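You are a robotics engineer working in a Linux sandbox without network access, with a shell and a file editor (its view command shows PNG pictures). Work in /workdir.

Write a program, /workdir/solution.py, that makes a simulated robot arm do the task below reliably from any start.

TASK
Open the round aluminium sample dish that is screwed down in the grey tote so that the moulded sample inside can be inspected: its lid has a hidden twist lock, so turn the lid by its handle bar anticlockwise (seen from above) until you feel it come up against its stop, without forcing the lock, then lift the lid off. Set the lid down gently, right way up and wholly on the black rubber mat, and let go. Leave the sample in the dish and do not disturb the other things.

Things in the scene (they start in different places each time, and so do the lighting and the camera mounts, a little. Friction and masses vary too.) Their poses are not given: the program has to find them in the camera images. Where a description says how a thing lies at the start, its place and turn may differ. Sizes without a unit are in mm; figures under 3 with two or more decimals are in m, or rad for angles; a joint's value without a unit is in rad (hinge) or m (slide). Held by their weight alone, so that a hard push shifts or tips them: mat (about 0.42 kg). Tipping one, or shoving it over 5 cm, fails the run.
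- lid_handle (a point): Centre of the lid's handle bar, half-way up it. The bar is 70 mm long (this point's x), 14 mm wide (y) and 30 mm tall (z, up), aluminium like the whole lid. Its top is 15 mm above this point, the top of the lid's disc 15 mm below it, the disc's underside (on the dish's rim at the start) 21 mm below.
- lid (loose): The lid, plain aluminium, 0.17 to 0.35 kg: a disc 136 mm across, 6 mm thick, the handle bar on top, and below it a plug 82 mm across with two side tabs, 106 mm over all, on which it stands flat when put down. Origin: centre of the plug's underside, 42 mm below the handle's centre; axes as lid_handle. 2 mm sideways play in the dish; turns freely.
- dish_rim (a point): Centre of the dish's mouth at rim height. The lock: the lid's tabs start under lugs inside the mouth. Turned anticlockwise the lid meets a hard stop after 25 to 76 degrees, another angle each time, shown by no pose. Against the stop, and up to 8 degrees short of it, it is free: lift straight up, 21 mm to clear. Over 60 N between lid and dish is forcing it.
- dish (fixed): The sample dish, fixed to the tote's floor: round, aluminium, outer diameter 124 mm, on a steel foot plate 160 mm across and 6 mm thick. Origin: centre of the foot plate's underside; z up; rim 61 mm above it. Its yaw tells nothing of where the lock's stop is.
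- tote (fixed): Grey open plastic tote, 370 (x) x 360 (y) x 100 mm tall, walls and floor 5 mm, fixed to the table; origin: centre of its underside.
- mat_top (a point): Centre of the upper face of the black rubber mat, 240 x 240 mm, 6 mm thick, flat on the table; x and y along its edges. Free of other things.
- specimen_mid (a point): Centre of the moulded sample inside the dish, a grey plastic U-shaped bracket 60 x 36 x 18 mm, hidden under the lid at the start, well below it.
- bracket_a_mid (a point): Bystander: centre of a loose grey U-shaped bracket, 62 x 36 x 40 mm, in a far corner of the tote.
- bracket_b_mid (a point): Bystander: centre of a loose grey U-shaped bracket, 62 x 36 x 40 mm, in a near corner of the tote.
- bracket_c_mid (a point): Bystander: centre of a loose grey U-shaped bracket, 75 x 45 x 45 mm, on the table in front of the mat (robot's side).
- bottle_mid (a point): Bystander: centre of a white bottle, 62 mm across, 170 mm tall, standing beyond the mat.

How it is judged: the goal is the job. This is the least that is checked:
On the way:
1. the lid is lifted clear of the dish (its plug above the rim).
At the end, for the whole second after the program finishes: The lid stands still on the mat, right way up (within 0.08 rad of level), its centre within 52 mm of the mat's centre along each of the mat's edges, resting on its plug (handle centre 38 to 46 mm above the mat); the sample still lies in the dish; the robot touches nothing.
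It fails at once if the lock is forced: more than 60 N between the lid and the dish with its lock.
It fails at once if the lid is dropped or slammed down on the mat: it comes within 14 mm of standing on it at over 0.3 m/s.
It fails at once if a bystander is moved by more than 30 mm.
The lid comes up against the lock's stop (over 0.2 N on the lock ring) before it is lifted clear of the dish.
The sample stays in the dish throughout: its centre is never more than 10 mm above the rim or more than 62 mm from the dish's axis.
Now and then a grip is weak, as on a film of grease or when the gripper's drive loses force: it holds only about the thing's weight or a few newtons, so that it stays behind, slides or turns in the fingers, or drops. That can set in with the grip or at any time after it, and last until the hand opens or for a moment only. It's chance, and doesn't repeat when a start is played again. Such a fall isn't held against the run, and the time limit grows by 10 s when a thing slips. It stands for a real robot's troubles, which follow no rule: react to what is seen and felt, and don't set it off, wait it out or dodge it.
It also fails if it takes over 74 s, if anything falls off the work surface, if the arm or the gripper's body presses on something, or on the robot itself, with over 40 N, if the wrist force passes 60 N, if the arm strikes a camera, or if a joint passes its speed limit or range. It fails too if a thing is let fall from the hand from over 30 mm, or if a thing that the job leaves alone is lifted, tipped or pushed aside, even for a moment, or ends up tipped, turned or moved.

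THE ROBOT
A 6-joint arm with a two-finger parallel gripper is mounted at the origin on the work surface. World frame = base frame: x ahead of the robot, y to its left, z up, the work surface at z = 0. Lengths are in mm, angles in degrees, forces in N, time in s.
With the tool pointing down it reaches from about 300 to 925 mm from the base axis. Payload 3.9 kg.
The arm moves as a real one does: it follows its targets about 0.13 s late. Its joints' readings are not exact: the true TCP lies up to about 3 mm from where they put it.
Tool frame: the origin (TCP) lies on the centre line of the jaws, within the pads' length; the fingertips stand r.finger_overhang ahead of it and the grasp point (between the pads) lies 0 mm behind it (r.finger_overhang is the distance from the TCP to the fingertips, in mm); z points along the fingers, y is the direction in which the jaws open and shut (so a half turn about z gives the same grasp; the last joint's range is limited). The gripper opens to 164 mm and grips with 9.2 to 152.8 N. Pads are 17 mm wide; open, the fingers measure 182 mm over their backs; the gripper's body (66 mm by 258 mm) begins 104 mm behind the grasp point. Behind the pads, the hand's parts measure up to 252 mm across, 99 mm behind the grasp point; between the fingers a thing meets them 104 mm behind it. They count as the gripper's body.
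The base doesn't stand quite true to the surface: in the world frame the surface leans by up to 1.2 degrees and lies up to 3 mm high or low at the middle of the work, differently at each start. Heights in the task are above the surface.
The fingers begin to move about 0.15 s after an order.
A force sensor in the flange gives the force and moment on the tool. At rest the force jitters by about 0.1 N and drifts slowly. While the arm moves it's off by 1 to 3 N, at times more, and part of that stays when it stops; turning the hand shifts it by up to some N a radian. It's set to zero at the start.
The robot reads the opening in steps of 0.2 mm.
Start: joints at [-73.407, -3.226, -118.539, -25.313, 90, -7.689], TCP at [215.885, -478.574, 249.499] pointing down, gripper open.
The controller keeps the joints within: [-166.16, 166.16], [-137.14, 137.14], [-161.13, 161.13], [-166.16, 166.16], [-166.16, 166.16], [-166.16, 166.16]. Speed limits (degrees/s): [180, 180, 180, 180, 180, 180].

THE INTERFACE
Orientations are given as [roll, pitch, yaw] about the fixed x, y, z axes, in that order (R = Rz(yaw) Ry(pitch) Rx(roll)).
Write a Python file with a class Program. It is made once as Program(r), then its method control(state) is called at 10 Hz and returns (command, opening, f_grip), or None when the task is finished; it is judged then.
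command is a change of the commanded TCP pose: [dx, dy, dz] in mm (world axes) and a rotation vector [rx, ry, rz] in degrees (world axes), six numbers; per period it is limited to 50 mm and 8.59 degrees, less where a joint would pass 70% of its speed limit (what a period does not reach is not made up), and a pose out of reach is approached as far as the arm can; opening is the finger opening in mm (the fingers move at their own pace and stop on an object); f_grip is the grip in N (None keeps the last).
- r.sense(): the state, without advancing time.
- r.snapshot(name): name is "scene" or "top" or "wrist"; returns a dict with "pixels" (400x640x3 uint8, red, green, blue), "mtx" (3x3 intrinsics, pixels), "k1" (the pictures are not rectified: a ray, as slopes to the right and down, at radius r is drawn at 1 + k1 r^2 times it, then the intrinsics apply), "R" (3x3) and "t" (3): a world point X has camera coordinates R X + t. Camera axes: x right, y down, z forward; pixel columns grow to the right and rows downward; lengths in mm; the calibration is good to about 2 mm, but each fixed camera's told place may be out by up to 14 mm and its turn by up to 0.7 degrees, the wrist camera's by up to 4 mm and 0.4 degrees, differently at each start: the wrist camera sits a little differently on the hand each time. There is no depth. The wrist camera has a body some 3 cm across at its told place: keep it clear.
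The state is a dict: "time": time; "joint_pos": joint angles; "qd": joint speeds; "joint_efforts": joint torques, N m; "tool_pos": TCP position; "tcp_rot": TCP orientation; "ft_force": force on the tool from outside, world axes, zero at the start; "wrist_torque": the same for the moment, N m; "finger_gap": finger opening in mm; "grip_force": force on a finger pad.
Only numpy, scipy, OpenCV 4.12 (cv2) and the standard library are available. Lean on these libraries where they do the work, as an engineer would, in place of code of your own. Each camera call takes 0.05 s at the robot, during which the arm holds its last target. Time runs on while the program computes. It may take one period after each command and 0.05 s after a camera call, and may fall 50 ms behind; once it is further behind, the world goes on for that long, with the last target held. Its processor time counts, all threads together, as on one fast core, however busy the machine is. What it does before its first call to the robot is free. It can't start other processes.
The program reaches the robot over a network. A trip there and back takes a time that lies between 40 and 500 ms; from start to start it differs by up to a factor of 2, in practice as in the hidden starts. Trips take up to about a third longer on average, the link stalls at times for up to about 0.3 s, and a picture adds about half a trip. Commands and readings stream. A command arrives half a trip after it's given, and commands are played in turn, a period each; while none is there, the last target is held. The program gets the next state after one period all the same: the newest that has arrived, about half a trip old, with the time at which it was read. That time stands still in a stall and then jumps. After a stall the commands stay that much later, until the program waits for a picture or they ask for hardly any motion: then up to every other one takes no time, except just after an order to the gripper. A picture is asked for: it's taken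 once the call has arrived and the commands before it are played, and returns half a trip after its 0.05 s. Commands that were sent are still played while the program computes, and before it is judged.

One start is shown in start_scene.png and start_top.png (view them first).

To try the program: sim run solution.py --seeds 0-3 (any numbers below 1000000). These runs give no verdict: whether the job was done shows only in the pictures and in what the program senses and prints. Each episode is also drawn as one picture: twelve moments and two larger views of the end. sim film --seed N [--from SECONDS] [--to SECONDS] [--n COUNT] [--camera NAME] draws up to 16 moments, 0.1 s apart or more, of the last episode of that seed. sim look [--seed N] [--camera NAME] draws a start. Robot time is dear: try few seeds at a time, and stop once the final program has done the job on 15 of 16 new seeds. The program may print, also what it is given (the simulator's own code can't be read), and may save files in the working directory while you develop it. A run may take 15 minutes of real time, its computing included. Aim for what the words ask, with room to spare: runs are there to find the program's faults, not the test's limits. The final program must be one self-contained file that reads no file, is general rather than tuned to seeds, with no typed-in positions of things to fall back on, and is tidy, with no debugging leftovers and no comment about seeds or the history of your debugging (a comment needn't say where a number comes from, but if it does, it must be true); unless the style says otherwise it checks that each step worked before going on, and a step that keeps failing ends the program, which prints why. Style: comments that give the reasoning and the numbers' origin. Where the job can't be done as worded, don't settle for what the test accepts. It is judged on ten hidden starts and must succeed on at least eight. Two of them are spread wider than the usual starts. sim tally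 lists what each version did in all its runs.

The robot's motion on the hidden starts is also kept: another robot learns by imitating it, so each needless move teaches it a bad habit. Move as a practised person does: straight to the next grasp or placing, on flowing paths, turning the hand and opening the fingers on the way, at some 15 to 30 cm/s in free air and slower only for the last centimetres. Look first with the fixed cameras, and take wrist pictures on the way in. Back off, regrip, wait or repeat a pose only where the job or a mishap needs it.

View /workdir/start_scene.png

View /workdir/start_top.png

```bash
cd /workdir; ls -la; sim --help; sim run --help; sim look --help; sim film --help; nproc; python3 -c "import cv2,scipy;print(cv2.__version__)"
```

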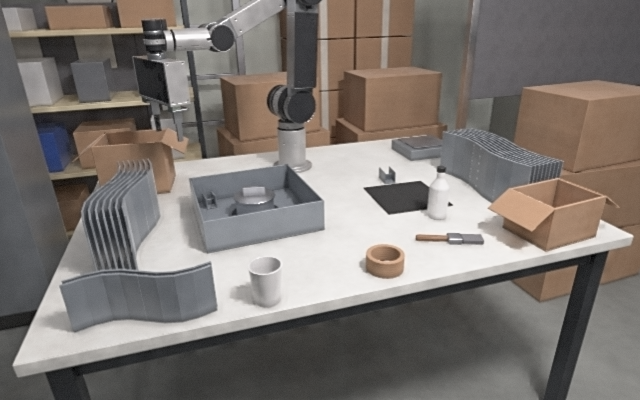

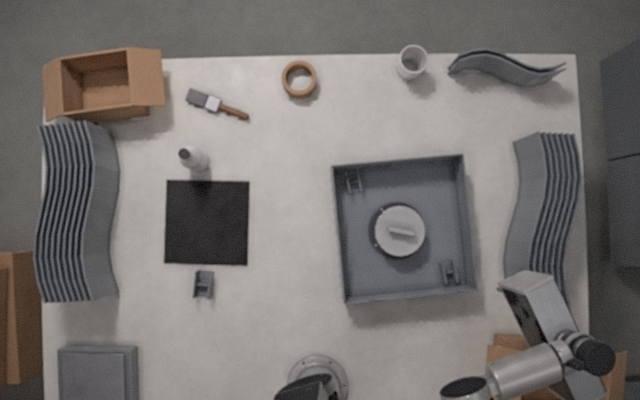

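```text
total 672
drwxr-xr-x  3 agent agent   4096 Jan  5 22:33 .
drwxr-xr-x 23 root  root    4096 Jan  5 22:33 ..
drwxr-xr-x  2 agent agent   4096 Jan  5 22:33 pics
-rw-r--r--  1 agent agent 336739 Jan  1  1970 start_scene.png
-rw-r--r--  1 agent agent 333974 Jan  1  1970 start_top.png
usage: sim [-h] {run,look,film,tally} ...

positional arguments:
  {run,look,film,tally}

options:
  -h, --help            show this help message and exit
usage: sim run [-h] [--seeds SEEDS] [--film] program

positional arguments:
  program

options:
  -h, --help     show this help message and exit
  --seeds SEEDS
  --film
usage: sim look [-h] [--seed SEED] [--camera CAMERA]

options:
  -h, --help       show this help message and exit
  --seed SEED
  --camera CAMERA
usage: sim film [-h] [--seed SEED] [--from START] [--to STOP] [--n N]
                [--camera CAMERA]

options:
  -h, --help       show this help message and exit
  --seed SEED
  --from START
  --to STOP
  --n N
  --camera CAMERA
4
4.12.0
```

```bash
cd /workdir; for s in 0 1 2 3 4 5; do sim look --seed $s --camera top; done; sim look --seed 0 --camera wrist; sim look --seed 1; ls pics; sim tally
```

```text
picture: /workdir/pics/look_1.png
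picture: /workdir/pics/look_2.png
picture: /workdir/pics/look_3.png
picture: /workdir/pics/look_4.png
picture: /workdir/pics/look_5.png
picture: /workdir/pics/look_6.png
picture: /workdir/pics/look_7.png
picture: /workdir/pics/look_8.png
look_1.png
look_2.png
look_3.png
look_4.png
look_5.png
look_6.png
look_7.png
look_8.png
no runs yet
```

```bash
cd /workdir; python3 -c "
import cv2,numpy as np
I=[cv2.imread(f'pics/look_{i}.png') for i in range(1,9)]
print([i.shape for i in I])
I=[cv2.resize(i,(640,400)) for i in I]
cv2.imwrite('m.png',np.vstack([np.hstack(I[k:k+2]) for k in range(0,8,2)]))"
```

View /workdir/m.png

```text
[(400, 640, 3), (400, 640, 3), (400, 640, 3), (400, 640, 3), (400, 640, 3), (400, 640, 3), (400, 640, 3), (400, 640, 3)]
```

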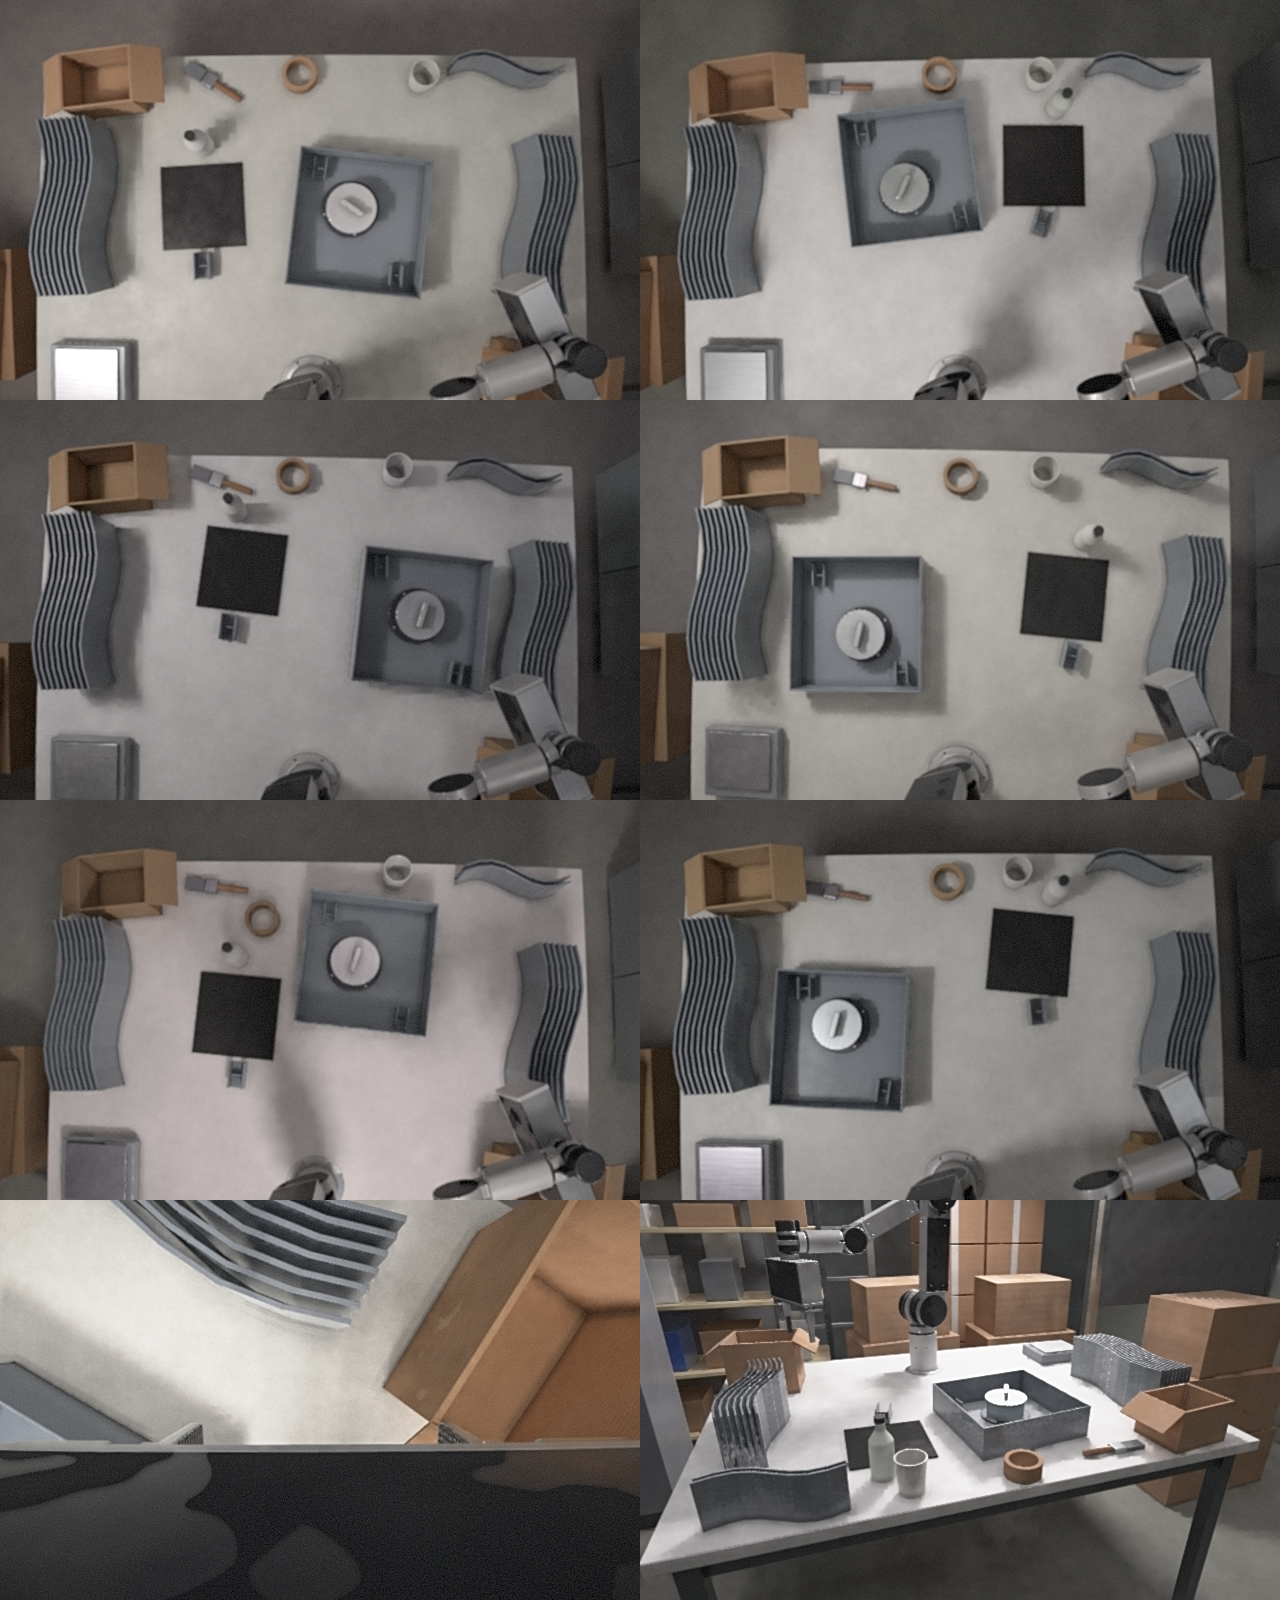

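```bash
cd /workdir; mkdir -p d; cat > probe0.py <<'E'
import numpy as np, pickle
class Program:
    def __init__(s,r):
        s.r=r
        print(r.finger_overhang, [a for a in dir(r) if not a.startswith('_')])
        st=r.sense(); print(st)
        D={}
        for n in ['top','scene','wrist']:
            D[n]=r.snapshot(n); print(n,r.sense()['time'],{k:v for k,v in D[n].items() if k!='pixels'}, -np.array(D[n]['R']).T@D[n]['t'])
        D['st']=st
        pickle.dump(D,open('d/p0.pkl','wb'))
    def control(s,st):
        print(st); return None
E
sim run probe0.py --seeds 0; ls d
```

```text
seed 0: ran (1.75 s)
  peaks (forces smoothed over 0.04 s; joint_speed as a share of its limit): {'wrist_N': 0.03, 'joint_speed': 0.0}
  printed:
    11.0 ['PlanningError', 'finger_overhang', 'sense', 'snapshot']
    {'time': 0.0, 'joint_pos': array([ -73.40887692,   -3.20852435, -118.5730522 ,  -25.28844101,
             90.00035034,   -7.6933483 ]), 'qd': array([ 0.04948946, -0.02629398, -0.05487624, -0.03724772, -0.08891881,
           -0.00231746]), 'joint_efforts': array([-1.18643417e-01, -2.62074601e+01,  2.96525443e+01, -7.87128014e+00,
           -2.82968165e-02,  2.09496652e-02]), 'tool_pos': array([ 215.75891575, -478.19724163,  248.92539738]), 'tcp_rot': array([-1.79989467e+02,  7.53550556e-02, -6.57155219e+01]), 'ft_force': array([0., 0., 0.]), 'wrist_torque': array([-5.33934054e-05, -7.51262272e-04,  4.54446361e-04]), 'grip_force': 0.0, 'finger_gap': 164.052}
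    top 0.1167 {'mtx': array([[490.90219206,   0.        , 322.11863324],
           [  0.        , 490.90219206, 195.89888504],
           [  0.        ,   0.        ,   1.        ]]), 'k1': -0.09442508391453173, 'R': array([[-0.01304534, -0.99986416, -0.01007383],
           [-0.99771385,  0.01368406, -0.06618015],
           [ 0.06630901,  0.00918746, -0.99775684]]), 't': array([ -24.25715443,  540.40066433, 1368.19945665])} [ 448.12483136  -44.21900487 1400.64979772]
    scene 0.2667 {'mtx': array([[428.58872299,   0.        , 320.09024049],
           [  0.        , 428.58872299, 197.34855205],
           [  0.        ,   0.        ,   1.        ]]), 'k1': -0.0060817878449483205, 'R': array([[ 0.30638469,  0.95171375,  0.01921873],
           [ 0.38413298, -0.10514051, -0.91727168],
           [-0.8709594 ,  0.28842055, -0.39779808]]), 't': array([-146.0322019 , -118.91895775, 1884.17834089])} [1731.4655605  -416.95809787  643.24808605]
    wrist 0.4167 {'mtx': array([[345.42153054,   0.        , 316.16915614],
           [  0.        , 345.42153054, 200.74253359],
           [  0.        ,   0.        ,   1.        ]]), 'k1': -0.06435194260100072, 'R': array([[-9.11428547e-01, -4.11458386e-01,  7.78092784e-06],
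           [-4.03966081e-01,  8.94835804e-01,  1.89948122e-01],
           [-7.81627103e-02,  1.73120997e-01, -9.81794129e-01]]), 't': array([3.65286912e-01, 4.90104022e+02, 5.76238656e+02])} [ 243.3587089  -538.17133676  472.65338811]
    {'time': 0.4167, 'joint_pos': array([ -73.40920869,   -3.20679911, -118.5759738 ,  -25.28892089,
             90.00020614,   -7.69003244]), 'qd': array([-0.023304  , -0.01769167, -0.00759425,  0.11038354,  0.0102122 ,
           -0.0208929 ]), 'joint_efforts': array([ -0.19041138, -26.33821911,  29.61100934,  -7.80235584,
            -0.06214509,  -0.06833614]), 'tool_pos': array([ 215.74942251, -478.17851573,  248.88388778]), 'tcp_rot': array([-1.79989057e+02,  7.95044529e-02, -6.57191688e+01]), 'ft_force': array([-0.21468865, -0.0533559 , -0.08241013]), 'wrist_torque': array([-0.00914825,  0.0002773 , -0.00473931]), 'grip_force': 0.0, 'finger_gap': 164.052}
1 run
p0.pkl
```

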